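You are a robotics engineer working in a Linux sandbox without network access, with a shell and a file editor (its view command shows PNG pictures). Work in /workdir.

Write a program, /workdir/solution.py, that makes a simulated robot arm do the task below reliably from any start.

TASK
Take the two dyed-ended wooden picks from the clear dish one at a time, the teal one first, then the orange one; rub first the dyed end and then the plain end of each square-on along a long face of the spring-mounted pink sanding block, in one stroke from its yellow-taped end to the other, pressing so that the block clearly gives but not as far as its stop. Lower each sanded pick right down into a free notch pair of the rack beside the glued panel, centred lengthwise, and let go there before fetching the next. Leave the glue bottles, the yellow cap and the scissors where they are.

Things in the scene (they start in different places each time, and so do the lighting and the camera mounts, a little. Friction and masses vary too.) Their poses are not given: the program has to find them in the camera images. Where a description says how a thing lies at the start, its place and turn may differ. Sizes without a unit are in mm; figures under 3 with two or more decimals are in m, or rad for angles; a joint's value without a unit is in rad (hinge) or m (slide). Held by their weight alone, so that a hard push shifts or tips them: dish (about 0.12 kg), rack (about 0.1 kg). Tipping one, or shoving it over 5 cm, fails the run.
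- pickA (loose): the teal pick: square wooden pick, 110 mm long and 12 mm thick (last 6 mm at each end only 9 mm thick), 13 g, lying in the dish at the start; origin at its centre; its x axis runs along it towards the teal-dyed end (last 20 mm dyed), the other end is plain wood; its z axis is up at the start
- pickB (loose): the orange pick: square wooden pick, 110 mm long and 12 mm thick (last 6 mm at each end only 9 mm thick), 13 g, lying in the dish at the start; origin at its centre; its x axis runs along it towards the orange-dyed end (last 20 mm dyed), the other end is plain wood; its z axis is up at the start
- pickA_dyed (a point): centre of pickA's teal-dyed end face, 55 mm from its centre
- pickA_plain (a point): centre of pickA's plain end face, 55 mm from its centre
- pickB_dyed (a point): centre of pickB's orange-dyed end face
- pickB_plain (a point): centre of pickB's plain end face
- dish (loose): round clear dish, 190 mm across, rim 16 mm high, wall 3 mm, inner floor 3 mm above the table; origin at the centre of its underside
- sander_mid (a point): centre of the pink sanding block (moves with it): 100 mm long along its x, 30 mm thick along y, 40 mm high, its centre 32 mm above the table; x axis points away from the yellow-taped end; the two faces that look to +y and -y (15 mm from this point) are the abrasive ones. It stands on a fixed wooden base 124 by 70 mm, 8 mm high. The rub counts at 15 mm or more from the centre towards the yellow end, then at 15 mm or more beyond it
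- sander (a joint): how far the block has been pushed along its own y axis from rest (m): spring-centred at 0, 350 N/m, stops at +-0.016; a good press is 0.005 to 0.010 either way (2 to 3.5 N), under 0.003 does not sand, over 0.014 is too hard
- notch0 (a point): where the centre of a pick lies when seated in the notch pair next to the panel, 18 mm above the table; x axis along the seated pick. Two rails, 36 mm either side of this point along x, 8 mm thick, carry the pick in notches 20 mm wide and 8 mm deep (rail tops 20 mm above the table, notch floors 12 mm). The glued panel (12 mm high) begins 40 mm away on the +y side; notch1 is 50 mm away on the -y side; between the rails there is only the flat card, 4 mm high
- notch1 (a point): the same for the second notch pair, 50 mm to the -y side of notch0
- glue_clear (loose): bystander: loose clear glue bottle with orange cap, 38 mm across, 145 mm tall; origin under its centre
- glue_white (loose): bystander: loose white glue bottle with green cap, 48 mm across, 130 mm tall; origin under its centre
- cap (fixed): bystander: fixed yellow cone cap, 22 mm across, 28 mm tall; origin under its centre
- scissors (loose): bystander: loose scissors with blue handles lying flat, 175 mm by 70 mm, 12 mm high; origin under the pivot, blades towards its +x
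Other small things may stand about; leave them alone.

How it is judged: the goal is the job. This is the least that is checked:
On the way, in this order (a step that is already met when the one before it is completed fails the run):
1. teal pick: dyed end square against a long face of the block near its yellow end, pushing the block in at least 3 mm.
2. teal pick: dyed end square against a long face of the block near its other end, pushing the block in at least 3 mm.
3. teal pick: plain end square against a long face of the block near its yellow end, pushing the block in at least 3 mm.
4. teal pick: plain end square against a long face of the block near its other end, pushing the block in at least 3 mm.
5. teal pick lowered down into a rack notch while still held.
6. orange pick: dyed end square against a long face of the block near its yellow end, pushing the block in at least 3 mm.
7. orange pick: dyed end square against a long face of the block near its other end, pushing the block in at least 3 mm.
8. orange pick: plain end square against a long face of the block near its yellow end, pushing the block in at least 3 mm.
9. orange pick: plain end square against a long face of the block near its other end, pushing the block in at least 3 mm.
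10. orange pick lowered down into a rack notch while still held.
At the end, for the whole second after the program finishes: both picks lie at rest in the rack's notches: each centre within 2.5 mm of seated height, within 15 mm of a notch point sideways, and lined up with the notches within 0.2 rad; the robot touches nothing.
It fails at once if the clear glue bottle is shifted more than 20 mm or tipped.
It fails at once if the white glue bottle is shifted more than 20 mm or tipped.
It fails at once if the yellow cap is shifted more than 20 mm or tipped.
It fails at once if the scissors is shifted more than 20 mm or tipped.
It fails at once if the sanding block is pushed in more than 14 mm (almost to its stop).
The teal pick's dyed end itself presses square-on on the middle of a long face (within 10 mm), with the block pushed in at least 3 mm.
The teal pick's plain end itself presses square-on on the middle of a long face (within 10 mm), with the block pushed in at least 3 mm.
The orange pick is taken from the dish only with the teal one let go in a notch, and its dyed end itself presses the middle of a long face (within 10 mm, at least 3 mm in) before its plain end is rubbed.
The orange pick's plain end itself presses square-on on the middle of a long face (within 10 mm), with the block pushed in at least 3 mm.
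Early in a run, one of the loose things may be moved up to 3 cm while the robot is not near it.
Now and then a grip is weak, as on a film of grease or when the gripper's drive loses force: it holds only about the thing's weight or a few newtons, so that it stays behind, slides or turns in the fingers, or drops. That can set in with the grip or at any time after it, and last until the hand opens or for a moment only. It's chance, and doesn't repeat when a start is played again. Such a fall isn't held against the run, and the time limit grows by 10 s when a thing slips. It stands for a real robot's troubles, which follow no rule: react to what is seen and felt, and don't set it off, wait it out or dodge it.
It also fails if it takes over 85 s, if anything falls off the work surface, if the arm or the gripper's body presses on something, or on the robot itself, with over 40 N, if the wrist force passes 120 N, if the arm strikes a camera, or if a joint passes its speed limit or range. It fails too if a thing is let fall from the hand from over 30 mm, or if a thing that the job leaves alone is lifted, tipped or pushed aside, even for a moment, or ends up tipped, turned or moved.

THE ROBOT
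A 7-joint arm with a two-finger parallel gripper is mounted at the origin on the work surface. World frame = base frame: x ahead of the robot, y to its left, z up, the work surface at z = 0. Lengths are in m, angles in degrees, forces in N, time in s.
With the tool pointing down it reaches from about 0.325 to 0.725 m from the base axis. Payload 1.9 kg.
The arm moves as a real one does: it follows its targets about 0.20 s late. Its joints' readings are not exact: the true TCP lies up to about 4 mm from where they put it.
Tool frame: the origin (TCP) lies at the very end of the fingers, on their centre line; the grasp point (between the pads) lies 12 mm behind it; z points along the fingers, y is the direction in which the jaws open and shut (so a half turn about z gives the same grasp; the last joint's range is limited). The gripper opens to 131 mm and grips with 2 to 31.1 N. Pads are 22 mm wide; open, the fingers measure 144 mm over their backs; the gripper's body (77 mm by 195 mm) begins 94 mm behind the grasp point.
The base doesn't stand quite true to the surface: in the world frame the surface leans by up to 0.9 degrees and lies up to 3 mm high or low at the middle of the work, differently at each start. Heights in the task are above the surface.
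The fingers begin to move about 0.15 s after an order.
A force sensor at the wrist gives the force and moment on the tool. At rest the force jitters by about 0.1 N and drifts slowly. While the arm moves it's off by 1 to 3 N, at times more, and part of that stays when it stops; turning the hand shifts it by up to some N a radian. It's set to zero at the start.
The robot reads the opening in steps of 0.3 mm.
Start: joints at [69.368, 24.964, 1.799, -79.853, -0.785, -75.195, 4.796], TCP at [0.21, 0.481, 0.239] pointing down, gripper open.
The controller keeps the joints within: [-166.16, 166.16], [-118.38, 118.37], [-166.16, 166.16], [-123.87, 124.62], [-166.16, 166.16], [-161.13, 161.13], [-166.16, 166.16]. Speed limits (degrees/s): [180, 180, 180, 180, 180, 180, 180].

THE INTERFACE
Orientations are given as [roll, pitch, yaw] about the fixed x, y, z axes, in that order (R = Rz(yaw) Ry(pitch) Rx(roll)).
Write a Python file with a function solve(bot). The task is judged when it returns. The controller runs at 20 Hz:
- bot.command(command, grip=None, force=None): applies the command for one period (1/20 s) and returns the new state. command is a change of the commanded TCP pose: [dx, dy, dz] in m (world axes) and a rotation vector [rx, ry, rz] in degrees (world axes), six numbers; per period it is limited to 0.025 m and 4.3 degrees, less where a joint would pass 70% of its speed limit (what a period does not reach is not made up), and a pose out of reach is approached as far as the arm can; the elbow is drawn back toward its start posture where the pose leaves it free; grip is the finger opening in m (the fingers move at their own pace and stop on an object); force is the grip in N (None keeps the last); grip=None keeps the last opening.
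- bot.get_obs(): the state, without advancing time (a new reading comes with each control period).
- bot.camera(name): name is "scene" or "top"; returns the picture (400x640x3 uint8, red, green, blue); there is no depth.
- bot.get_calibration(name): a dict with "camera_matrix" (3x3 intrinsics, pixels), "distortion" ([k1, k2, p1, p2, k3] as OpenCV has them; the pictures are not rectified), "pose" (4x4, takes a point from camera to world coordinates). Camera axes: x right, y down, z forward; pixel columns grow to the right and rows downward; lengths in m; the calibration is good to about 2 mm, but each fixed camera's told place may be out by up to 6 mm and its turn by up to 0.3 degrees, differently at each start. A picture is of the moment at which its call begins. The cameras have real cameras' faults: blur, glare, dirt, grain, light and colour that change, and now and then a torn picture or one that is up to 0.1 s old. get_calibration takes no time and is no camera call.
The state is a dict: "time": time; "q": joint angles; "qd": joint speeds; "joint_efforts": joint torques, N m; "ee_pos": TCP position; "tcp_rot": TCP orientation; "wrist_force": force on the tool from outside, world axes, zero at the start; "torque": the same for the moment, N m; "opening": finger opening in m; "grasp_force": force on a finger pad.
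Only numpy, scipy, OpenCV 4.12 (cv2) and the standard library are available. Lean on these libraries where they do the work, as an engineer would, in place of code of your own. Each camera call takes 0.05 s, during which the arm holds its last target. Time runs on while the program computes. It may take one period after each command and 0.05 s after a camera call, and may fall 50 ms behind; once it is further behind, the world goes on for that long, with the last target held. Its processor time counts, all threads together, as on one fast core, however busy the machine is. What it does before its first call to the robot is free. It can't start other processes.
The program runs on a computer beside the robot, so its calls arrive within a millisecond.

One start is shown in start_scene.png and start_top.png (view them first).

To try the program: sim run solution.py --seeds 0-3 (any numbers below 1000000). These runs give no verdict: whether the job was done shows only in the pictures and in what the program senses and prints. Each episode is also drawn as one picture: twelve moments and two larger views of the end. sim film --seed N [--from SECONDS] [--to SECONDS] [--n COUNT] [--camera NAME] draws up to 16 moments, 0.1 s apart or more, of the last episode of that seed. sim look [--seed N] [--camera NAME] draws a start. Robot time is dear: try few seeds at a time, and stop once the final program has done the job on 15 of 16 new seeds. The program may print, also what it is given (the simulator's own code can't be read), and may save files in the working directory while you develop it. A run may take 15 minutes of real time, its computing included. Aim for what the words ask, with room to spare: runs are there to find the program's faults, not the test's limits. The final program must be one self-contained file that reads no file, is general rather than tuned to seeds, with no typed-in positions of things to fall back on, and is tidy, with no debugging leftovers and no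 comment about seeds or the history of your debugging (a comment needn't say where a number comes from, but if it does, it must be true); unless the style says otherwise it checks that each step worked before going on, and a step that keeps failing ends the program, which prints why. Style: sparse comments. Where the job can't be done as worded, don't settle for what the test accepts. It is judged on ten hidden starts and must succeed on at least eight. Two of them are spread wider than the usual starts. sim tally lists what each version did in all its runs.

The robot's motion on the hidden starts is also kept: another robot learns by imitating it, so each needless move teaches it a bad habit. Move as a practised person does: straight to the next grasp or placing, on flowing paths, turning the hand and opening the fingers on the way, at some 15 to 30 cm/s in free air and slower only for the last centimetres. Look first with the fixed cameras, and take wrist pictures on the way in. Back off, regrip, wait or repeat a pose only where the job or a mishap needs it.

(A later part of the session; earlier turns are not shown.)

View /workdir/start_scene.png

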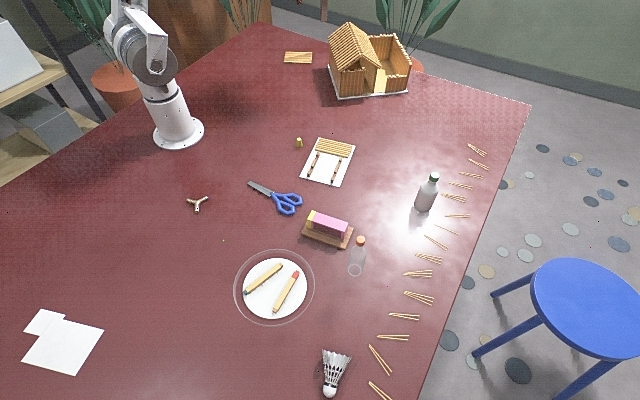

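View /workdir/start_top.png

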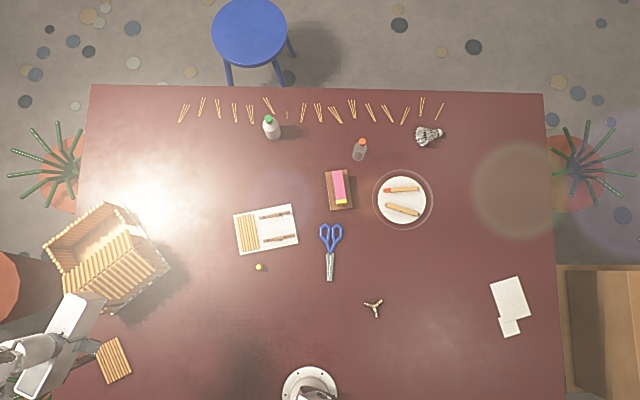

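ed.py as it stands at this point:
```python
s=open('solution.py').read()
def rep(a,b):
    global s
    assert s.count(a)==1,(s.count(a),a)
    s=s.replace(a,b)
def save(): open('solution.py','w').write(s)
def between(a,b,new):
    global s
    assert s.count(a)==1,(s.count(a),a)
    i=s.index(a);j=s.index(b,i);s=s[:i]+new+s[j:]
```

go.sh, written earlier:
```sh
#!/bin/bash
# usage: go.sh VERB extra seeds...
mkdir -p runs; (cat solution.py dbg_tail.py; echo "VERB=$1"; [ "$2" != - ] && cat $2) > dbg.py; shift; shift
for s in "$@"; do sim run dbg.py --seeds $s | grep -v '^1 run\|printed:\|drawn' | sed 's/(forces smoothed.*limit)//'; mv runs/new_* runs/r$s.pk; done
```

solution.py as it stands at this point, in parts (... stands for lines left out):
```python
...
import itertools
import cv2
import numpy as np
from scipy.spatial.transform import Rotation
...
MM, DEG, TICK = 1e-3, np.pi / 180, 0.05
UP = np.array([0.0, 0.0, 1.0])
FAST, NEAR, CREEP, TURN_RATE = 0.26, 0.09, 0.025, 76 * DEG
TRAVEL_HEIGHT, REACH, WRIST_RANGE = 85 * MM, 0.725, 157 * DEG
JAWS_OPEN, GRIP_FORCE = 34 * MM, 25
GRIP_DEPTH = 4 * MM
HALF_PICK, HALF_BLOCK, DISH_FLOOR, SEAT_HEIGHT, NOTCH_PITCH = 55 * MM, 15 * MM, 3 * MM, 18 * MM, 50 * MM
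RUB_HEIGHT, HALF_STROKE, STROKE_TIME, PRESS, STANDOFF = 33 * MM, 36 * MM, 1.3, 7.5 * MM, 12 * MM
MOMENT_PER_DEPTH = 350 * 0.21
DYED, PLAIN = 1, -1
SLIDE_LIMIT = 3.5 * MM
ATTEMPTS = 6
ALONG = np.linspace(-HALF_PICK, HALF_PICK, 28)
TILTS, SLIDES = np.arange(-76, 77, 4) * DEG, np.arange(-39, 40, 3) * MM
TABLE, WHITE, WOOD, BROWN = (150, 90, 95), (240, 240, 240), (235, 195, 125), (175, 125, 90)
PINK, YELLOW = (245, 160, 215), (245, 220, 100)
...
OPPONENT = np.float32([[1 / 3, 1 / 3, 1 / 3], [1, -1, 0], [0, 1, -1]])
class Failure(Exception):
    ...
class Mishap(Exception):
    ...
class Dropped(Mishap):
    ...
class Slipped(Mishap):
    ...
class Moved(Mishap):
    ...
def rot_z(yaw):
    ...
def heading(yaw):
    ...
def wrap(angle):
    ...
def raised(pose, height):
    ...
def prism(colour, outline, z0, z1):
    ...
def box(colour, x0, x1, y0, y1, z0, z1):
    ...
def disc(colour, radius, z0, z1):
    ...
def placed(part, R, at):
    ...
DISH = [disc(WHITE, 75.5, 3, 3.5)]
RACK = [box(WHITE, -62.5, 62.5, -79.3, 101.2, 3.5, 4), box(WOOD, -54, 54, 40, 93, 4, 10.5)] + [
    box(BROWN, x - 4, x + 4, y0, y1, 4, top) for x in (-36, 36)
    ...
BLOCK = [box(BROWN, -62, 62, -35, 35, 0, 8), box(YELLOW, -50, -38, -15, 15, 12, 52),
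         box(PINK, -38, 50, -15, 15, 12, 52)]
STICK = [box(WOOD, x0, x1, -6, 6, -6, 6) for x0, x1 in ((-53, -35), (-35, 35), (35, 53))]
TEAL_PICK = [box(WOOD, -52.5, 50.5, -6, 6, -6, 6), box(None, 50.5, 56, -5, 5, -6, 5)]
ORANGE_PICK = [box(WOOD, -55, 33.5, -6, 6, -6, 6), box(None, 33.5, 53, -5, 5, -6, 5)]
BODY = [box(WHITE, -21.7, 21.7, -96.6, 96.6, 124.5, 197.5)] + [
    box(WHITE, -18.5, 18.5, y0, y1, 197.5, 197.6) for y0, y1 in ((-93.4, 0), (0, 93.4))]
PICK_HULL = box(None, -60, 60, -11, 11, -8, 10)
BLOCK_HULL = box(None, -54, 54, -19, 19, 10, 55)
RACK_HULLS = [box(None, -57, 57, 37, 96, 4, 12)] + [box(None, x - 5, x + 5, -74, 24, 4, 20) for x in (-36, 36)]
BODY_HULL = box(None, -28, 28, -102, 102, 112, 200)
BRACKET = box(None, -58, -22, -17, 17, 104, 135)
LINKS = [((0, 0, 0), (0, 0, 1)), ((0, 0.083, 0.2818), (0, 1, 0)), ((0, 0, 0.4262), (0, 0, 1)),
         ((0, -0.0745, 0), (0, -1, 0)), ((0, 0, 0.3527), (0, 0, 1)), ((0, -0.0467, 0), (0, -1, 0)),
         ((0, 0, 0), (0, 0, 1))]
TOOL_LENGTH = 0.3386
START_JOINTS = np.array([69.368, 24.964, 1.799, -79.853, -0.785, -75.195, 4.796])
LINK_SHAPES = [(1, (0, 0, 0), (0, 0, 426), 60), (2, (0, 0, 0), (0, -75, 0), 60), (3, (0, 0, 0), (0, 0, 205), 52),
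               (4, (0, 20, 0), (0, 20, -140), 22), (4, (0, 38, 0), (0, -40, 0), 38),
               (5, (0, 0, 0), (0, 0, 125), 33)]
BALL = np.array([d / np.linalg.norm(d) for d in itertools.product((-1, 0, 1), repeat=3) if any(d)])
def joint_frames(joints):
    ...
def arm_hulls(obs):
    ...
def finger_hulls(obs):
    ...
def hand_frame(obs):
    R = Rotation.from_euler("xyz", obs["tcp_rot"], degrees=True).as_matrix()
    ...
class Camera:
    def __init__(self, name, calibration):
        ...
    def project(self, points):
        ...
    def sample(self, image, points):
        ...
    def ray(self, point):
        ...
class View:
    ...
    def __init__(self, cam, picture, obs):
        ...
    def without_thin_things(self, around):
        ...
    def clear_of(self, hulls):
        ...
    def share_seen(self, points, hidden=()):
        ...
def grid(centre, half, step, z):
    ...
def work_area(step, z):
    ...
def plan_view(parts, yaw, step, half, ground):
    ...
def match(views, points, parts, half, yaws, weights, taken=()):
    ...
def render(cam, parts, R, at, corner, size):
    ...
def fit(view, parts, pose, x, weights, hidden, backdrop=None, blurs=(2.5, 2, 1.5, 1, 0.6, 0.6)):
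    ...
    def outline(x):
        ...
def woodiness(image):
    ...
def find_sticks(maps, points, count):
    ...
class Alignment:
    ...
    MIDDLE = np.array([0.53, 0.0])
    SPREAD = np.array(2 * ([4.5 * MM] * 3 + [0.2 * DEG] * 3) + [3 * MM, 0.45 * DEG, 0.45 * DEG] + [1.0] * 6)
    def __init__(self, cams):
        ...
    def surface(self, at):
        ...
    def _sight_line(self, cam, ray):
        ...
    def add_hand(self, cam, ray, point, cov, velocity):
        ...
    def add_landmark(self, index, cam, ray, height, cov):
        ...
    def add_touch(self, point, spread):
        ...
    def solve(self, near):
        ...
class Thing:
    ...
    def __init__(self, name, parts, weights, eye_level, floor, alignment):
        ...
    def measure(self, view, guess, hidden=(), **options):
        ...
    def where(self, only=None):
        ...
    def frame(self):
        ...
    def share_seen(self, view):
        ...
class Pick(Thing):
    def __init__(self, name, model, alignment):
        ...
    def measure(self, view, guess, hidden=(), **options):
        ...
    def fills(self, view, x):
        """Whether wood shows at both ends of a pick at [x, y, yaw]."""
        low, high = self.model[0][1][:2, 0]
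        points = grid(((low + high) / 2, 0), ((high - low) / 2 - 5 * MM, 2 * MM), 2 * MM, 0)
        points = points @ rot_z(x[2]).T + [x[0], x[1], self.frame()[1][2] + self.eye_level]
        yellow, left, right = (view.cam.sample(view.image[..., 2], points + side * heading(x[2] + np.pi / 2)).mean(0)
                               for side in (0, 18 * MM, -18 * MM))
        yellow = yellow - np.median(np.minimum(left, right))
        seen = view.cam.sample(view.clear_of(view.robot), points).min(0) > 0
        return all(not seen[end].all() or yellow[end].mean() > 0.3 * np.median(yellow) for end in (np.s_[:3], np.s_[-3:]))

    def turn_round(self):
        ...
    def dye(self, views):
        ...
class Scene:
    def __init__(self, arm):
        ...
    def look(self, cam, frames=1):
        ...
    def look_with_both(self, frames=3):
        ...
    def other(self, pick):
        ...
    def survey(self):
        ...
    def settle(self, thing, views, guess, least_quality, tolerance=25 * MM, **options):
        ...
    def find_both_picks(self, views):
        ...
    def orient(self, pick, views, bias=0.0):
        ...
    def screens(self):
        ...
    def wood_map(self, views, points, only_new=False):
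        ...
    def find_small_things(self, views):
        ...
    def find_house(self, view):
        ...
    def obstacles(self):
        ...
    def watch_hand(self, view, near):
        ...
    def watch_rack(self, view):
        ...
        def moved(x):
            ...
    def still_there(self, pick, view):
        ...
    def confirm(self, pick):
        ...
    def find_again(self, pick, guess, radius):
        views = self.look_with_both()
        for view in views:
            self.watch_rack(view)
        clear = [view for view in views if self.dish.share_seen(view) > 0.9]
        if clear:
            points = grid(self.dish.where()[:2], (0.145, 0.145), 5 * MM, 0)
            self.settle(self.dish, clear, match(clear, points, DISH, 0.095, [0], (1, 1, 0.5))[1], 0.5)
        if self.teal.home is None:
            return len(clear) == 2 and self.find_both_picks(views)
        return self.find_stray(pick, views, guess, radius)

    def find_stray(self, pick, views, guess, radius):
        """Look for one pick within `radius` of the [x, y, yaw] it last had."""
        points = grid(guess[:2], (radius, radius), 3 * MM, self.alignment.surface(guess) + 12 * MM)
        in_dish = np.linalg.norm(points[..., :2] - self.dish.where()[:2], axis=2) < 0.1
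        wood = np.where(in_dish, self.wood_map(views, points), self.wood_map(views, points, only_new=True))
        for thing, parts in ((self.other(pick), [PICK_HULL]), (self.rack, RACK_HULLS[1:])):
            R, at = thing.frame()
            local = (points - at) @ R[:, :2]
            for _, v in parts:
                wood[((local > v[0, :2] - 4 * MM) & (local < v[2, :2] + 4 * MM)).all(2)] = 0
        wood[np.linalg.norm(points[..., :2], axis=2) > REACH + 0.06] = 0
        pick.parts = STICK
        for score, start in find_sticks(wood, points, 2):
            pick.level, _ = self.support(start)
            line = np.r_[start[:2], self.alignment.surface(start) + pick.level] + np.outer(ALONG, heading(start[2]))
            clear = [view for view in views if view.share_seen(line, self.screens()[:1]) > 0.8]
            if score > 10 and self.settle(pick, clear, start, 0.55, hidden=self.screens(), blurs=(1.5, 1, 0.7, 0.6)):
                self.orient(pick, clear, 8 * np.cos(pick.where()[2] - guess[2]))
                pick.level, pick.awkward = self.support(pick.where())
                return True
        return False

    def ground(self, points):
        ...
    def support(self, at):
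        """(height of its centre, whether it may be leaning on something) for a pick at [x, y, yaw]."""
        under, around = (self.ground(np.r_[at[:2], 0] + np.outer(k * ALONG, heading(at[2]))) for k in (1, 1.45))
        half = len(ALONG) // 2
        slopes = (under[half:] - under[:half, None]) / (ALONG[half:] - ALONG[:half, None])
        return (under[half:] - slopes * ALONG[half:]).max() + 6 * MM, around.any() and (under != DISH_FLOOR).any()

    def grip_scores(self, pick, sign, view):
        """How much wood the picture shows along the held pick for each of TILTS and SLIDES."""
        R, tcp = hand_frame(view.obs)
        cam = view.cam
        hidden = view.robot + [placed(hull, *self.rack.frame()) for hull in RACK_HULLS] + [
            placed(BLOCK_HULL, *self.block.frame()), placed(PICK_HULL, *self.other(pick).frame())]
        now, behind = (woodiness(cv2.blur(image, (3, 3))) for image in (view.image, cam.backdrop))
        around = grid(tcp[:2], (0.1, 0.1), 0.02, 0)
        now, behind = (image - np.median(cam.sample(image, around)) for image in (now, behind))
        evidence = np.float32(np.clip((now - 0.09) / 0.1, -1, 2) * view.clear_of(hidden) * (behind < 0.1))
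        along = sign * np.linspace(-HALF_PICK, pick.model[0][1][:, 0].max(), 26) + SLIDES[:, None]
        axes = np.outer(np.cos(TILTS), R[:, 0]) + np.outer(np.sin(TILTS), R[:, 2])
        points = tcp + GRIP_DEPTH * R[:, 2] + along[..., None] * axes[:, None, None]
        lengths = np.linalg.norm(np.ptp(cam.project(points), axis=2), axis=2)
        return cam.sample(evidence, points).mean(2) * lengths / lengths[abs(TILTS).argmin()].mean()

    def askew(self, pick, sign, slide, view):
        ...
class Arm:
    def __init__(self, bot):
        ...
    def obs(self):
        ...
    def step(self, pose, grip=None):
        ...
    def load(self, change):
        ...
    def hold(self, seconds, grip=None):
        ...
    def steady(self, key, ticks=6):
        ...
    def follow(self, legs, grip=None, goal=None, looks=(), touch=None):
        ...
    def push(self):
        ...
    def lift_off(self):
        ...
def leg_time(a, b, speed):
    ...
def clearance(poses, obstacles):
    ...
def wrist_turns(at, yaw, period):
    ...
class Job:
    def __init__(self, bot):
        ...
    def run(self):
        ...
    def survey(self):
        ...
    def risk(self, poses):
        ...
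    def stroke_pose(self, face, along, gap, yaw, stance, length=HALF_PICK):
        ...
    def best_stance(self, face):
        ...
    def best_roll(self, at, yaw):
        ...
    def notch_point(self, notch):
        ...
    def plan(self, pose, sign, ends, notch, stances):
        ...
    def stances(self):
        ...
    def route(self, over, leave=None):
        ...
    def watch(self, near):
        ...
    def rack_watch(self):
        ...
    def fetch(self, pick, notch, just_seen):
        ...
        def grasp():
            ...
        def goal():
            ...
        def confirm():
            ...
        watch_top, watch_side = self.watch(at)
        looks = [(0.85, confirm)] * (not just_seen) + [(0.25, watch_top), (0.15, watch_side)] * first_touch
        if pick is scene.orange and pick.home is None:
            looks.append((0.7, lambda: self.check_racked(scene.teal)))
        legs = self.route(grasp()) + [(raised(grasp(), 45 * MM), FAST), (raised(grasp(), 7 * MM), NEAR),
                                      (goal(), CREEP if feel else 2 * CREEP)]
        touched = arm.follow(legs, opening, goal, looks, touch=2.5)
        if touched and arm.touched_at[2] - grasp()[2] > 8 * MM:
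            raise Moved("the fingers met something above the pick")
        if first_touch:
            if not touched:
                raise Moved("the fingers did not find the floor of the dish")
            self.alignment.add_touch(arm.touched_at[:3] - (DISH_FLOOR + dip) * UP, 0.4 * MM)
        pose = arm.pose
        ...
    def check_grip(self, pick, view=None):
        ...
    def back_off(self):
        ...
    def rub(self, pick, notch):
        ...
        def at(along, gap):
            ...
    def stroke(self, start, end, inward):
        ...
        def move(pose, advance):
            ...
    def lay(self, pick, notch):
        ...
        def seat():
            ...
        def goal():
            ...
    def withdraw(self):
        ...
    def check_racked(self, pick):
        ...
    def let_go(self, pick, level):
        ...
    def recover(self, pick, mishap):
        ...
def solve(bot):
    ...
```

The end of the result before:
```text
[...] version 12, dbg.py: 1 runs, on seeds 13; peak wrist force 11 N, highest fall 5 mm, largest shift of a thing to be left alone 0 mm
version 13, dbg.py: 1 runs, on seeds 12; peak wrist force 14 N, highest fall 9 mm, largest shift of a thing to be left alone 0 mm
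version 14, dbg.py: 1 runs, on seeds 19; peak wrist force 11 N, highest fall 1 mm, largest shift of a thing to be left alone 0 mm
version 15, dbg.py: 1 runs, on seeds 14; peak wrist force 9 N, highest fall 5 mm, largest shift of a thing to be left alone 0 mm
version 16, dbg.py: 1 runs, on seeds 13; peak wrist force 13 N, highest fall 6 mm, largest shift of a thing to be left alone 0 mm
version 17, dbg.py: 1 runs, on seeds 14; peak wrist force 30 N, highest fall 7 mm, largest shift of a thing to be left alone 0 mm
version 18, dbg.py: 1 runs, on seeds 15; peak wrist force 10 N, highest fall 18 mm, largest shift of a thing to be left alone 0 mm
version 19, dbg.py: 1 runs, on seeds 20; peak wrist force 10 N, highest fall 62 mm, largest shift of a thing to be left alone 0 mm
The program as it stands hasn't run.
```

```bash
cd /workdir; sed -n 895,945p solution.py; sim tally | head; awk 'length>120{print FILENAME": "FNR}' solution.py; python3 -m pyflakes solution.py; cat show.py | head -40
```

```bash
cd /workdir; export OMP_NUM_THREADS=1; sim film --seed 14 --from 12 --to 40 --n 12
```

```text
        # The held pick's dyed end points along sign * x; its centre is at (slide, 0, depth).
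        self.sign, self.slide, self.depth = 1, 0.0, GRIP_DEPTH

    def run(self):
        self.survey()
        picks = (self.scene.teal, self.scene.orange)
        mishap, failures = None, {pick: 0 for pick in picks}
        while not all(pick.racked for pick in picks):
            notch = int(picks[0].racked)
            pick = picks[notch]
            try:
                just_seen = mishap is not None
                if mishap:
                    self.recover(pick, mishap)
                    mishap = None
                self.fetch(pick, notch, just_seen)
                while pick.ends_to_rub:
                    self.rub(pick, notch)
                    pick.ends_to_rub.pop(0)
                self.lay(pick, notch)
                if pick is picks[-1]:
                    self.withdraw()
                    self.check_racked(pick)
            except Mishap as trouble:
                mishap = trouble
                print(f"{self.arm.obs['time']:.1f} s, {pick.name}: {mishap}")
                failures[pick] += 1
                if failures[pick] == ATTEMPTS:
                    raise Failure(f"{ATTEMPTS} tries with the {pick.name} failed, the last because {mishap}")

    def survey(self):
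        for attempt in range(1, ATTEMPTS + 1):
            try:
                return self.scene.survey()
            except Mishap as mishap:
                if attempt == ATTEMPTS:
                    raise Failure(mishap)
                self.alignment.rows.clear()

    # Planning

    def risk(self, poses):
        """Cost, in seconds, of working close to an obstacle or to the end of the arm's reach."""
        poses = np.atleast_2d(poses)
        wrist = poses[:, :2] + TOOL_LENGTH * poses[:, 4:] * np.c_[np.sin(poses[:, 3]), -np.cos(poses[:, 3])]
        radii = np.linalg.norm(wrist, axis=1)
        beyond = max(radii.max() - REACH, 0.325 - radii.min(), 0)
        tight = max(0.016 - clearance(poses, self.scene.obstacles()), 0)
        return (tight / (5 * MM)) ** 2 + (beyond / (12 * MM)) ** 2

    def stroke_pose(self, face, along, gap, yaw, stance, length=HALF_PICK):
versions 1-7: 131 runs
version 8, dbg.py: 8 runs, on seeds 0,5-7,9-10,16-17; peak wrist force 15 N, highest fall 0 mm, largest shift of a thing to be left alone 11 mm
version 9, dbg.py: 6 runs, on seeds 6,9,16-18,24; peak wrist force 22 N, highest fall 0 mm, largest shift of a thing to be left alone 1 mm
version 10, dbg.py: 6 runs, on seeds 24,31,39,41,45,51; peak wrist force 13 N, highest fall 2 mm, largest shift of a thing to be left alone 0 mm
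version 11, dbg.py: 1 runs, on seeds 3; peak wrist force 11 N, highest fall 38 mm, largest shift of a thing to be left alone 0 mm
version 12, dbg.py: 1 runs, on seeds 13; peak wrist force 11 N, highest fall 5 mm, largest shift of a thing to be left alone 0 mm
version 13, dbg.py: 1 runs, on seeds 12; peak wrist force 14 N, highest fall 9 mm, largest shift of a thing to be left alone 0 mm
version 14, dbg.py: 1 runs, on seeds 19; peak wrist force 11 N, highest fall 1 mm, largest shift of a thing to be left alone 0 mm
version 15, dbg.py: 1 runs, on seeds 14; peak wrist force 9 N, highest fall 5 mm, largest shift of a thing to be left alone 0 mm
version 16, dbg.py: 1 runs, on seeds 13; peak wrist force 13 N, highest fall 6 mm, largest shift of a thing to be left alone 0 mm
solution.py: 472
import sys,pickle,numpy as np,cv2,solution as S
def views(seed):
    r=pickle.load(open(f'runs/r{seed}.pk','rb'));out=[]
    for n,pic,o,who,R,at in r['views']:
        c=S.Camera(n,r['cal'][n]);c.R,c.at=R,at;c.backdrop=r['back'][n];v=S.View(c,pic,o);v.who=who;out.append(v)
    return r,out
if __name__=='__main__':
  t=[]
  for seed in sys.argv[2].split(','):
    r,V=views(seed)
    for v in V:
        if sys.argv[1]!='all' and v.who not in sys.argv[1].split(','):continue
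        if len(sys.argv)>3 and not float(sys.argv[3])<=v.obs['time']<=float(sys.argv[4]):continue
        u=v.cam.project(v.obs['ee_pos']+[0,0,.02])
        f=lambda im:cv2.resize(cv2.getRectSubPix(im,(106,106),tuple(u)),None,fx=3,fy=3,interpolation=cv2.INTER_CUBIC)
        im=f(v.picture);m=f(v.clear_of(v.robot)*255)
        cv2.drawContours(im,cv2.findContours(np.uint8(m<128),cv2.RETR_LIST,1)[0],-1,(0,255,0))
        cv2.putText(im,'%s %.1f %s'%(seed,v.obs['time'],v.who),(3,14),0,.5,(255,255,0));t.append(im)
  t+=[t[0]*0]*(-len(t)%6)
  cv2.imwrite('o.png',np.vstack([np.hstack(t[i:i+6]) for i in range(0,len(t),6)])[...,::-1])
```

```text
picture: /workdir/pics/part_0_14.png
```

View /workdir/pics/part_0_14.png

```bash
cd /workdir; export OMP_NUM_THREADS=1; python3 show.py all 14 13 26; cat lg.py; python3 - <<E
import pickle,numpy as np
np.set_printoptions(precision=1,suppress=True,linewidth=200)
r=pickle.load(open('runs/r14.pk','rb'))
print(r['rack'][1]*1e3,r['block'][1]*1e3)
for o in r['log'][::3]:
    if 13<o['time']<24: print('%.2f'%o['time'],o['ee_pos']*1e3,o['wrist_force'],'%.1f'%(o['opening']*1e3))
E
```

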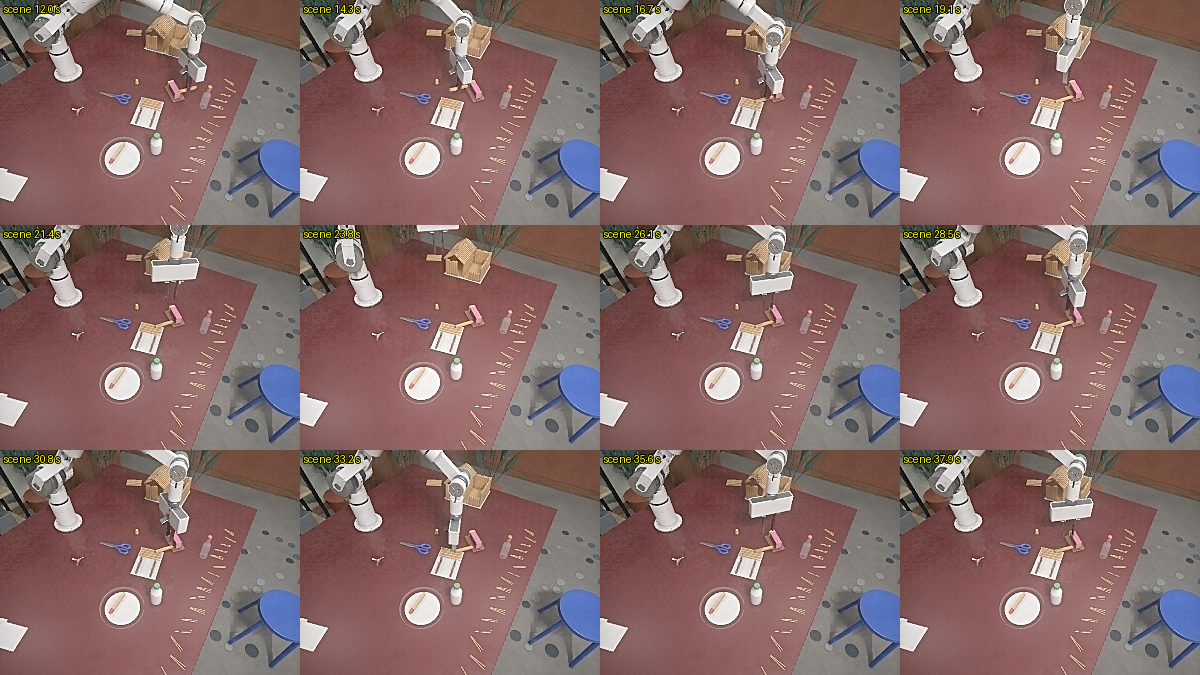

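```text
import sys,pickle,numpy as np
np.set_printoptions(precision=1,suppress=True,linewidth=200)
r=pickle.load(open(f'runs/r{sys.argv[1]}.pk','rb'))
for o in r['log']:
    if float(sys.argv[2])<o['time']<float(sys.argv[3]):print('%.2f'%o['time'],o['ee_pos']*1e3,o.get('cmd',np.zeros(3))[:3]*1e3,o['wrist_force'],o['torque']*100,'%.1f %.1f'%(o['opening']*1e3,o['grasp_force']))
[563.8 -19.1  -1.7] [613.1 185.5  -2.7]
13.01 [664.1 209.5  79.4] [-0.1  1.7 -0.4] 11.7
13.16 [633.5 192.7  83.5] [0.8 1.4 0.3] 11.7
13.31 [600.  174.7  84.9] [-0.  -0.8 -0.4] 11.7
13.46 [567.  156.8  84.9] [ 0.1 -1.3  0.4] 11.7
13.61 [542.5 143.2  76.5] [ 0.4 -0.4  0.3] 11.7
13.76 [532.2 139.1  57.9] [-1.1 -0.2 -0.1] 11.7
13.91 [531.4 141.1  40. ] [ 0.9 -0.1 -0.3] 11.7
14.11 [532.3 144.5  29.5] [ 0.2  0.4 -0.5] 11.7
14.31 [533.4 145.6  27.7] [ 0.3 -0.1 -0.2] 11.7
14.46 [535.4 148.9  27. ] [-0.5  0.  -0.2] 11.7
14.61 [537.9 152.1  26.7] [ 0.  -0.1 -0.4] 11.7
14.76 [540.5 155.4  26.6] [-0.3 -0.4 -0.1] 11.7
14.91 [542.7 157.9  26.3] [-0.8 -0.7  0.2] 11.7
15.06 [543.7 159.1  26.2] [-1.4 -1.8  0.3] 11.7
15.21 [544.1 159.7  26.3] [-1.5 -1.7 -0.2] 11.7
15.36 [544.5 159.9  26.3] [-1.8 -1.4 -0.4] 11.7
15.51 [547.1 158.7  26.5] [-1.9 -1.5  0.1] 11.7
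15.66 [553.2 153.2  26.6] [-2.1 -0.6  0.1] 11.7
15.81 [561.3 146.1  26.6] [-2.5 -0.1 -0.3] 11.7
15.96 [570.2 138.8  26.4] [-2.  -1.2 -0.2] 11.7
16.11 [579.5 131.1  26.4] [-1.9 -1.4 -0. ] 11.7
16.26 [588.  124.1  26.4] [-2.5 -1.3 -0.2] 11.7
16.41 [594.6 118.6  26.4] [-1.8 -1.6 -0.1] 11.7
16.56 [598.5 115.5  26.4] [-1.8 -1.1 -0.2] 11.7
16.71 [600.8 116.3  27.4] [0.  0.5 0.2] 20.1
16.91 [595.5 109.6  29.9] [-0.  -0.5  0. ] 21.9
17.06 [590.7 102.8  44.6] [-0.6  0.2  0.1] 3.1
17.21 [589.   93.9  67. ] [-0.1 -0.4  0.2] 0.3
17.36 [585.7  91.4  75.7] [ 0.   0.6 -0.8] 23.8
17.51 [585.8  90.1  96. ] [ 0.1  0.4 -0.1] 33.7
17.66 [586.9  90.2 122.5] [-0.1 -0.3  0.2] 34.0
18.25 [586.   90.6 139.6] [ 0.2  0.2 -0.3] 34.0
18.40 [586.1  90.6 139.9] [ 0.2 -0.  -0.4] 38.6
18.55 [586.5  92.  140.9] [ 0.2  0.3 -0.5] 43.9
18.70 [586.3  97.4 140.9] [-0.  -0.5  0.2] 43.9
18.85 [586.  105.2 140.8] [-0.1  0.3 -0. ] 43.9
19.00 [585.8 113.5 140.6] [-0.3 -0.6  0.1] 43.9
19.15 [585.7 121.9 139.3] [-1.  -0.1  0.6] 43.9
19.30 [585.3 130.2 133.1] [-0.5 -0.8 -0.2] 43.9
19.45 [584.9 138.7 121.9] [ 0.4 -0.3  0.7] 43.9
19.60 [584.6 147.1 109.1] [-0.1  0.7 -0.2] 43.9
19.75 [584.8 155.4  95.2] [ 0.2  0.4 -0.1] 43.9
19.90 [585.3 161.8  76.1] [1.2 1.3 1.8] 43.9
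20.05 [584.9 163.1  54.1] [ 0.4  0.7 -0.1] 43.9
20.20 [590.  168.5  49.3] [-6.3  3.5 29.8] 43.9
20.35 [586.2 164.5  50.1] [-1.   0.1  3.5] 43.9
20.50 [583.8 163.7  51.5] [ 0.1  0.5 -0.7] 35.8
20.65 [583.  162.7  65.5] [ 1.1 -0.3 -0.8] 34.0
20.80 [584.5 163.1  95.7] [ 0.   0.4 -0.7] 34.0
20.95 [585.4 163.1 124.2] [ 0.5  0.4 -0.5] 34.0
21.51 [584.2 162.9 139.6] [ 0.3 -0.  -0.2] 34.0
21.66 [583.9 162.9 141.4] [ 0.1  0.2 -0.9] 34.0
21.81 [583.6 162.9 154.9] [ 1.4  1.1 -0.9] 34.0
21.96 [579.6 164.3 180.2] [ 0.3 -0.1 -0.1] 34.0
22.11 [561.1 173.8 199.7] [ 1.6 -0.5 -0.1] 34.0
22.26 [530.  189.2 209.5] [-0.2 -0.1  0.7] 34.0
22.41 [495.9 205.4 216.3] [-0.1  0.8  0.9] 34.0
22.56 [461.  221.7 222.2] [ 1.4  0.5 -0.2] 34.0
22.71 [426.  237.7 227.9] [ 0.8  0.2 -0.2] 34.0
22.86 [391.2 253.5 233.5] [ 0.3  0.2 -0.8] 34.0
23.01 [357.7 269.2 238.8] [0.4 1.  0.3] 34.0
23.16 [334.7 279.8 242.5] [-0.3  0.8 -0. ] 34.0
23.77 [323.  283.9 240.2] [ 0.2  0.  -0.2] 34.0
23.92 [323.8 283.7 240.1] [-0.4  0.7  0.1] 42.0
```

```bash
cd /workdir; export OMP_NUM_THREADS=1; cat > t30.py <<'E'
from show import *
import importlib
np.set_printoptions(precision=1,suppress=True,linewidth=200)
r,V=views(14)
print([(v.cam.name,round(v.obs['time'],1),v.who) for v in V if v.obs['time']>16])
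t=[]
for t0,t1 in ((17.5,18.3),(23,23.9)):
  for v in V:
    if t0<v.obs['time']<t1:
        P=S.grid((.59,.12),(.13,.13),.0007,.012)
        t.append(cv2.remap(v.picture,v.cam.project(P).astype(np.float32),None,cv2.INTER_CUBIC))
cv2.imwrite('o.png',np.hstack(t)[...,::-1])
E
python3 t30.py
```

View /workdir/o.png

```text
[('top', 16.7, '<lambda>'), ('top', 17.8, 'look_with_both'), ('scene', 17.9, 'look_with_both'), ('top', 21.0, 'look_with_both'), ('scene', 21.1, 'look_with_both'), ('top', 23.2, 'look_with_both'), ('scene', 23.4, 'look_with_both'), ('top', 26.5, 'look_with_both'), ('scene', 26.6, 'look_with_both'), ('top', 29.3, 'fetch'), ('scene', 29.4, 'fetch'), ('top', 31.1, 'look_with_both'), ('scene', 31.2, 'look_with_both'), ('top', 33.9, 'look_with_both'), ('scene', 34.0, 'look_with_both'), ('top', 36.3, 'look_with_both'), ('scene', 36.4, 'look_with_both'), ('top', 36.4, 'look_with_both'), ('scene', 36.5, 'look_with_both')]
```

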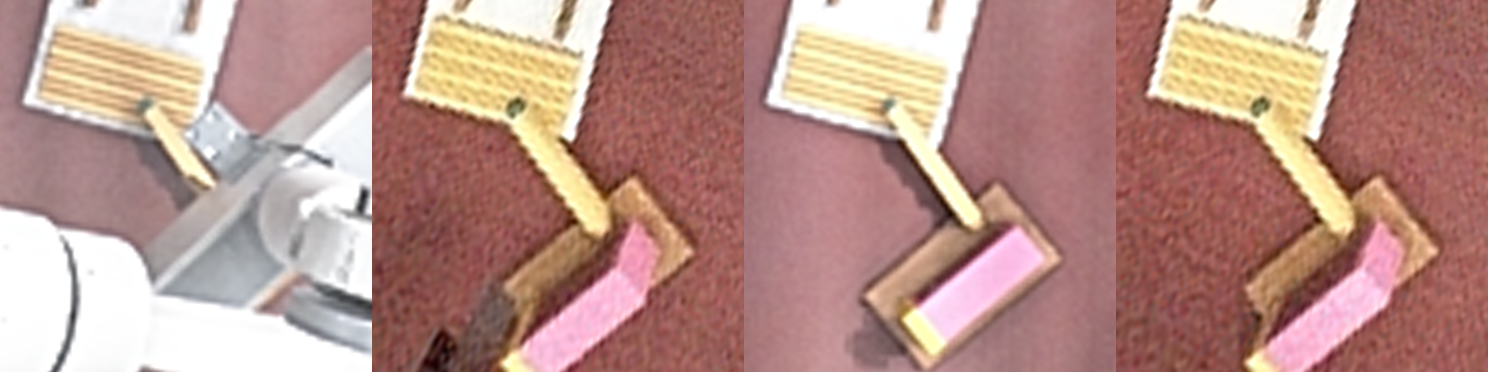

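```bash
cd /workdir; export OMP_NUM_THREADS=1; cat > t31.py <<'E'
from show import *
from solution import MM,DEG
np.set_printoptions(precision=1,suppress=True,linewidth=200)
class B:
    def __init__(s,r): s.r=r
    def get_calibration(s,n): return s.r['cal'][n]
class A:
    holding=False;velocity=np.zeros(3)
ims=[]
for seed in sys.argv[1:]:
    r,V=views(seed);a=A();a.bot=B(r);sc=S.Scene(a);C={c.name:c for c in sc.cams}
    V=[(v,S.View(C[v.cam.name],v.picture,v.obs)) for v in V]
    pairs=[(V[i],V[i+1]) for i in range(len(V)-1) if V[i][0].who=='look_with_both' and V[i][0].cam.name=='top']
    sc.look_with_both=lambda:[p[1] for p in pairs[0]]
    sc.survey();sc.teal.home=1
    for p in pairs[1:-2]:
        vs=[x[1] for x in p]
        for o,v in p: v.cam.R,v.cam.at=o.cam.R,o.cam.at
        sc.alignment.plane=np.array([r['block'][1][2],0,0])
        fs=S.find_sticks
        def f(w,P,n):
            o=fs(w,P,n);print('   cand',[(round(s),x*[1e3,1e3,57.3]) for s,x in o]);ims.append(cv2.resize(np.uint8(np.clip(w*3,0,255)),(250,250)));return o
        S.find_sticks=f
        if p is pairs[1]: g=np.r_[vs[0].obs['ee_pos'][:2],np.radians(vs[0].obs['tcp_rot'][2])]
        ok=sc.find_again(sc.teal,g,.16) if not setattr(sc,'look_with_both',lambda:vs) else 0
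        S.find_sticks=fs
        print(seed,'%.1f'%vs[0].obs['time'],ok,sc.teal.where()*[1e3,1e3,57.3],sc.teal.level*1e3,sc.teal.awkward)
cv2.imwrite('o.png',np.hstack(ims))
E
python3 t31.py 14 13 15 20 3 12
```

```text
   cand [(69, array([598. , 122.2,  52.5])), (16, array([592. , 161.2, 135. ]))]
14 17.8 True [583.4 164.3 129.3] 13.200000000000001 True
   cand [(61, array([598. , 119.2,  52.5])), (18, array([589. , 167.2, 142.5]))]
14 21.0 True [583.  171.3 323.4] 14.0 True
   cand [(60, array([601. , 119.2,  52.5])), (27, array([586. , 167.2, 135. ]))]
14 23.2 True [574.  172.6 315.1] 13.2 True
   cand [(61, array([598. , 116.2,  52.5])), (14, array([544. ,  83.2,  22.5]))]
14 26.5 True [542.8  83.   24. ] 9.000000000000002 True
   cand [(63, array([598. , 116.2,  52.5])), (15, array([544. ,  83.2,  22.5]))]
14 31.1 True [543.4  83.3  24.3] 9.000000000000002 True
   cand [(74, array([598. , 119.2,  45. ])), (19, array([586. , 167.2, 135. ]))]
14 33.9 True [573.4 173.1 312.4] 13.714285714285714 True
   cand [(43, array([387.6, 373.7, 112.5])), (8, array([459.6, 268.7,  30. ]))]
13 10.9 False [524.7  41.1 276. ] 14.0 False
   cand [(48, array([387.6, 373.7, 112.5])), (6, array([348.6, 409.7, 150. ]))]
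13 12.9 True [387.4 374.7 293.1] 6.0 True
   cand [(10, array([468.6, 271.7,  30. ])), (7, array([366.6, 514.7,  22.5]))]
13 20.6 False [386.8 374.2 293.1] 6.0 True
   cand [(82, array([ 446.7, -410.4,  127.5])), (12, array([ 458.7, -353.4,   37.5]))]
15 31.3 True [ 449.7 -411.5  126.2] 10.5 True
   cand [(6, array([ 413.7, -302.4,   30. ])), (4, array([ 443.7, -362.4,   30. ]))]
15 39.5 False [ 451.7 -412.1  126.2] 14.0 True
   cand [(72, array([474.2, 131. , 157.5])), (35, array([570.2, -61. ,  37.5]))]
20 24.5 True [471.4 134.6 335.2] 6.0 False
   cand [(73, array([452.2, -81.1,  67.5])), (8, array([482.2,  -6.1,  67.5]))]
3 8.5 True [453.  -75.8  68.2] 6.0 False
   cand [(85, array([521.7, 267.1,  97.5])), (9, array([551.7, 210.1, 135. ]))]
12 31.4 True [521.8 269.9 277.7] 10.153846153846153 True
   cand [(3, array([686.7, 117.1,  67.5])), (3, array([623.7, 117.1,  90. ]))]
12 42.4 False [521.8 270.5 277.7] 9.000000000000002 True
```

```bash
cd /workdir; export OMP_NUM_THREADS=1; cat > t32.py <<'E'
import solution as S,numpy as np
_f=S.fit
def fit(v,parts,pose,x,*a,**k):
    r=_f(v,parts,pose,x,*a,**k)
    if len(parts)<=3 and parts is not S.BLOCK and parts is not S.DISH and v.obs['time']>5: print('      fit',v.cam.name,len(parts),r[0]*[1e3,1e3,57.3],'%.2f'%r[2])
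    return r
S.fit=fit
exec(open('t31.py').read())
E
python3 t32.py 14 13 | head -70
```

```text
   cand [(69, array([598. , 122.2,  52.5])), (16, array([592. , 161.2, 135. ]))]
      fit scene 3 [583.7 163.6 129.3] 0.55
      fit scene 2 [568.8 178.6 139.5] 0.57
14 17.8 True [583.4 164.3 129.3] 13.200000000000001 True
   cand [(61, array([598. , 119.2,  52.5])), (18, array([589. , 167.2, 142.5]))]
      fit scene 3 [583.  171.3 143.3] 0.58
      fit scene 2 [577.  175.1 324.9] 0.13
14 21.0 True [583.  171.3 323.4] 14.0 True
   cand [(60, array([601. , 119.2,  52.5])), (27, array([586. , 167.2, 135. ]))]
      fit top 3 [583.4 166.8 137.4] 0.57
      fit scene 3 [582.1 164.6 133.5] 0.57
      fit top 2 [576.5 173.2 319. ] 0.51
      fit scene 2 [572.8 172.3 307.9] 0.37
14 23.2 True [574.  172.6 315.1] 13.2 True
   cand [(61, array([598. , 116.2,  52.5])), (14, array([544. ,  83.2,  22.5]))]
      fit top 3 [546.7  84.4  21.7] 0.67
      fit scene 3 [548.4  80.5  35.5] 0.65
      fit top 2 [542.8  83.   24. ] 0.45
      fit scene 2 [564.6  79.2  52.9] 0.87
14 26.5 True [542.8  83.   24. ] 9.000000000000002 True
   cand [(63, array([598. , 116.2,  52.5])), (15, array([544. ,  83.2,  22.5]))]
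      fit top 3 [546.1  84.   21.5] 0.61
      fit scene 3 [548.1  81.5  33.6] 0.63
      fit top 2 [543.4  83.3  24.3] 0.43
      fit scene 2 [563.3  73.6  54.8] 0.81
14 31.1 True [543.4  83.3  24.3] 9.000000000000002 True
   cand [(74, array([598. , 119.2,  45. ])), (19, array([586. , 167.2, 135. ]))]
      fit scene 3 [583.5 165.7 135.5] 0.62
      fit scene 2 [573.5 172.9 312.4] 0.45
14 33.9 True [573.4 173.1 312.4] 13.714285714285714 True
   cand [(43, array([387.6, 373.7, 112.5])), (8, array([459.6, 268.7,  30. ]))]
13 10.9 False [524.7  41.1 276. ] 14.0 False
   cand [(48, array([387.6, 373.7, 112.5])), (6, array([348.6, 409.7, 150. ]))]
      fit top 3 [387.4 374.7 113.1] 0.87
      fit top 2 [393.6 360.8 293.2] 0.83
13 12.9 True [387.4 374.7 293.1] 6.0 True
   cand [(10, array([468.6, 271.7,  30. ])), (7, array([366.6, 514.7,  22.5]))]
13 20.6 False [386.8 374.2 293.1] 6.0 True
```

```bash
cd /workdir; export OMP_NUM_THREADS=1; python3 - <<'E'
from ed import *
import ed
rep('''        for score, start in find_sticks(wood, points, 2):
            pick.level, _ = self.support(start)
''','''        candidates = find_sticks(wood, points, 2)
        for score, start in candidates:
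            if score < max(10, 0.55 * candidates[0][0]):
                break
            pick.level = min(self.support(start + [*(k * 15 * MM * heading(start[2]))])[0] for k in (-1, 0, 1))
''')
rep('''            clear = [view for view in views if view.share_seen(line, self.screens()[:1]) > 0.8]
            if score > 10 and self.settle(pick, clear, start, 0.55, hidden=self.screens(), blurs=(1.5, 1, 0.7, 0.6)):
''','''            clear = [view for view in views
                     if view.share_seen(line) > 0.8 and view.share_seen(line, self.screens()) > 0.55]
            if self.settle(pick, clear, start, 0.55, hidden=self.screens(), blurs=(1.5, 1, 0.7, 0.6)):
''')
save()
E
python3 t32.py 14 13 15 20 3 12| head -120
```

```text
   cand [(69, array([598. , 122.2,  52.5])), (16, array([592. , 161.2, 135. ]))]
      fit scene 3 [597.4 115.2  51.6] 0.92
      fit scene 2 [588.2 103.2 232.1] 0.92
14 17.8 True [605.2  96.4 231.6] 38.04807692307692 True
   cand [(61, array([598. , 119.2,  52.5])), (18, array([589. , 167.2, 142.5]))]
      fit top 3 [601.4 118.2  53.9] 0.94
      fit scene 3 [598.3 114.8  52.1] 0.92
      fit top 2 [603.7 121.3 234. ] 0.93
      fit scene 2 [589.9 103.5 232.7] 0.92
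14 21.0 True [598.8 118.2 234. ] 39.84375000000001 True
   cand [(60, array([601. , 119.2,  52.5])), (27, array([586. , 167.2, 135. ]))]
      fit top 3 [601.  117.   53.1] 0.88
      fit scene 3 [598.7 114.7  51.3] 0.92
      fit top 2 [613.3 133.2 233.2] 0.87
      fit scene 2 [589.2 102.7 231.9] 0.92
14 23.2 True [600.8 107.2 232.4] 38.04807692307692 True
   cand [(61, array([598. , 116.2,  52.5])), (14, array([544. ,  83.2,  22.5]))]
      fit top 3 [602.4 119.1  53.3] 0.94
      fit scene 3 [598.5 114.3  52.2] 0.91
      fit top 2 [607.2 125.4 233.2] 0.93
      fit scene 2 [589.5 102.5 232.5] 0.91
14 26.5 True [602.6 122.4 233.2] 38.17391304347826 True
   cand [(63, array([598. , 116.2,  52.5])), (15, array([544. ,  83.2,  22.5]))]
      fit scene 3 [598.7 114.5  51.9] 0.92
      fit scene 2 [590.3 103.3 232.8] 0.91
14 31.1 True [606.5  95.8 231.9] 38.04807692307692 True
   cand [(74, array([598. , 119.2,  45. ])), (19, array([586. , 167.2, 135. ]))]
      fit scene 3 [598.5 115.   48.2] 0.92
      fit scene 2 [589.  103.9 229.4] 0.92
14 33.9 True [606.4  96.1 228.2] 38.04807692307692 True
   cand [(43, array([387.6, 373.7, 112.5])), (8, array([459.6, 268.7,  30. ]))]
      fit scene 3 [385.8 373.3 112.9] 0.95
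      fit scene 2 [390.4 362.1 112.6] 0.96
13 10.9 True [392.9 357.5 112.6] 10.0 True
   cand [(48, array([387.6, 373.7, 112.5])), (6, array([348.6, 409.7, 150. ]))]
      fit top 3 [387.4 374.7 113.1] 0.87
      fit scene 3 [386.  372.6 112.7] 0.96
      fit top 2 [393.4 360.7 293.2] 0.83
      fit scene 2 [391.8 358.1 292.2] 0.95
13 12.9 True [386.6 373.9 293.1] 6.0 True
   cand [(10, array([468.6, 271.7,  30. ])), (7, array([366.6, 514.7,  22.5]))]
13 20.6 False [386.1 373.7 293.1] 6.0 True
   cand [(82, array([ 446.7, -410.4,  127.5])), (12, array([ 458.7, -353.4,   37.5]))]
      fit top 3 [ 449.4 -413.8  125.5] 0.95
      fit scene 3 [ 450.4 -415.2  126.4] 0.93
      fit top 2 [ 451.8 -417.4  125.7] 0.94
      fit scene 2 [ 448.2 -412.1  126.3] 0.82
15 31.3 True [ 450.6 -413.8  126. ] 10.319999999999999 True
   cand [(6, array([ 413.7, -302.4,   30. ])), (4, array([ 443.7, -362.4,   30. ]))]
15 39.5 False [ 450.7 -413.9  126. ] 10.319999999999999 True
   cand [(72, array([474.2, 131. , 157.5])), (35, array([570.2, -61. ,  37.5]))]
      fit scene 3 [470.6 135.  154.9] 0.97
      fit scene 2 [471.4 134.6 335.2] 0.90
20 24.5 True [471.4 134.6 335.2] 6.0 False
   cand [(73, array([452.2, -81.1,  67.5])), (8, array([482.2,  -6.1,  67.5]))]
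      fit top 3 [451.7 -77.8  67.5] 0.89
      fit scene 3 [452.8 -77.   68.2] 0.91
      fit top 2 [452.6 -76.1  67.9] 0.91
      fit scene 2 [453.5 -75.6  68.6] 0.92
3 8.5 True [453.  -75.8  68.2] 6.0 False
   cand [(85, array([521.7, 267.1,  97.5])), (9, array([551.7, 210.1, 135. ]))]
      fit top 3 [522.9 274.6  96.6] 0.95
      fit scene 3 [519.3 278.1  99. ] 0.94
      fit top 2 [522.6 276.8 276.7] 0.96
      fit scene 2 [521.1 265.5 279.6] 0.91
12 31.4 True [521.9 269.5 277.8] 10.319999999999999 True
   cand [(3, array([686.7, 117.1,  67.5])), (3, array([623.7, 117.1,  90. ]))]
12 42.4 False [522.  269.4 277.8] 10.319999999999999 True
```

```bash
cd /workdir; export OMP_NUM_THREADS=1; python3 - <<'E'
from ed import *
rep('''            pick.level = min(self.support(start + [*(k * 15 * MM * heading(start[2]))])[0] for k in (-1, 0, 1))
''','''            pick.level, _ = self.support(start)
''')
between('''        """(height of its centre, whether''','''    def grip_scores''','''        """(least height of its centre, whether it may be leaning on something) for a pick at [x, y, yaw]."""
        def under(along):
            return self.ground(np.r_[at[:2], 0] + np.outer(along, heading(at[2])))

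        half, levels = len(ALONG) // 2, []
        for error in (-20 * MM, 0, 20 * MM):
            heights = under(ALONG + error)
            slopes = (heights[half:] - heights[:half, None]) / (ALONG[half:] - ALONG[:half, None])
            levels.append((heights[half:] - slopes * ALONG[half:]).max() + 6 * MM)
        return min(levels), under(1.45 * ALONG).any() and (under(ALONG) != DISH_FLOOR).any()

''')
rep("if touched and arm.touched_at[2] - grasp()[2] > 8 * MM:","if touched and arm.touched_at[2] - grasp()[2] > (16 if pick.awkward else 8) * MM:")
rep('''        return all(not seen[end].all() or yellow[end].mean() > 0.3 * np.median(yellow) for end in (np.s_[:3], np.s_[-3:]))
''','''        ends = [end for end in (np.s_[:3], np.s_[-3:]) if seen[end].all()]
        return all(yellow[end].mean() > 0.3 * np.median(yellow) for end in ends)
''')
save()
E
python3 t31.py 14 13 15 20 3 12| grep -v cand
t(){ (cat inj.py; echo "MODE='$2';NTH=$3;DELAY=$4")>x.py; ./go.sh 0 x.py $1; }; t 14 drop 1 10
```

```text
14 17.8 True [597.5 115.  231.6] 15.6875 True
14 21.0 True [604.  121.9 234. ] 15.53409090909091 True
14 23.2 True [599.5 115.4 232.1] 15.6875 True
14 26.5 True [602.8 122.9 233.3] 37.25 True
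14 31.1 True [598.8 114.5 231.9] 15.6875 True
14 33.9 True [598.6 114.7 228.1] 15.607142857142858 True
13 10.9 True [390.4 362.1 112.6] 6.0 True
13 12.9 True [386.6 373.9 293.1] 6.0 True
13 20.6 False [386.1 373.7 293.1] 6.0 True
15 31.3 True [ 449.4 -413.6  126. ] 6.0 True
15 39.5 False [ 449.6 -413.7  126.1] 6.0 True
20 24.5 True [471.4 134.6 335.2] 6.0 False
3 8.5 True [453.  -75.8  68.2] 6.0 False
12 31.4 True [521.5 271.7 277.8] 6.0 True
12 42.4 False [521.6 271.7 277.8] 6.0 True
seed 14: ran (61.56 s, 1.26 s of it while the program computed)
  peaks : {'wrist_N': 8.41, 'joint_speed': 0.5}
    6.02 touch-pred 1.3
    8.27   rack scene True [21.2 -5.4  0. ] q0.98 seen 1.00
    12.12 stroke depth 6.3..8.0 face err -0.7 -> -1.0 slope 0.94 roll -7
    16.42 stroke depth 6.5..7.6 face err -0.1 -> 0.5 slope 1.00 roll 0
    16.67 injected drop at [600.8 116.4  27.8]
    17.0 s, teal pick: the pick has left the fingers
    20.4 s, teal pick: the pick lay awkwardly and needs a fresh grip in the dish
    23.55 let go [  -3.3 -240.7   17.3] depth 7.0 servo [-0.2  0.2  2.2] Fz -0.2 roll 0
    30.40 touch-pred 0.2
    30.40 let go [ 0.3 -0.4 18.3] depth 3.6 servo [ 0.6 -0.2 -1.4] Fz 0.4 roll 0
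    38.20 stroke depth -0.0..6.5 face err -12.3 -> 4.3 slope 0.00 roll -7
    38.2 s, orange pick: the press was lost during the stroke
    42.00 let go [ -62.9 -240.5   13.1] depth 3.8 servo [-0.2  0.1  2.1] Fz -0.1 roll 0
    51.12 stroke depth 6.2..8.0 face err 1.3 -> 0.4 slope 0.90 roll -7
    53.08   held exp 0.29 best 0.45 at tilt -12 slide -3 (0.2)
    55.38 stroke depth 6.4..7.6 face err -1.7 -> -1.3 slope 0.97 roll 0
    58.17 touch-pred 0.5
    58.17 let go [  0.3 -50.4  18.8] depth 3.5 servo [ 0.6 -0.3 -1.5] Fz 0.2 roll 0
    59.58 dish moved [ 0.8 -1.4]
    59.58 DONE
    final scene [ 1.6 -0.5] 0.0deg q0.86 [ 2.1 -0.7] 0.0deg q0.87
    start 1.17 stalls [0.48, 0.45, 0.48, 0.15]
```

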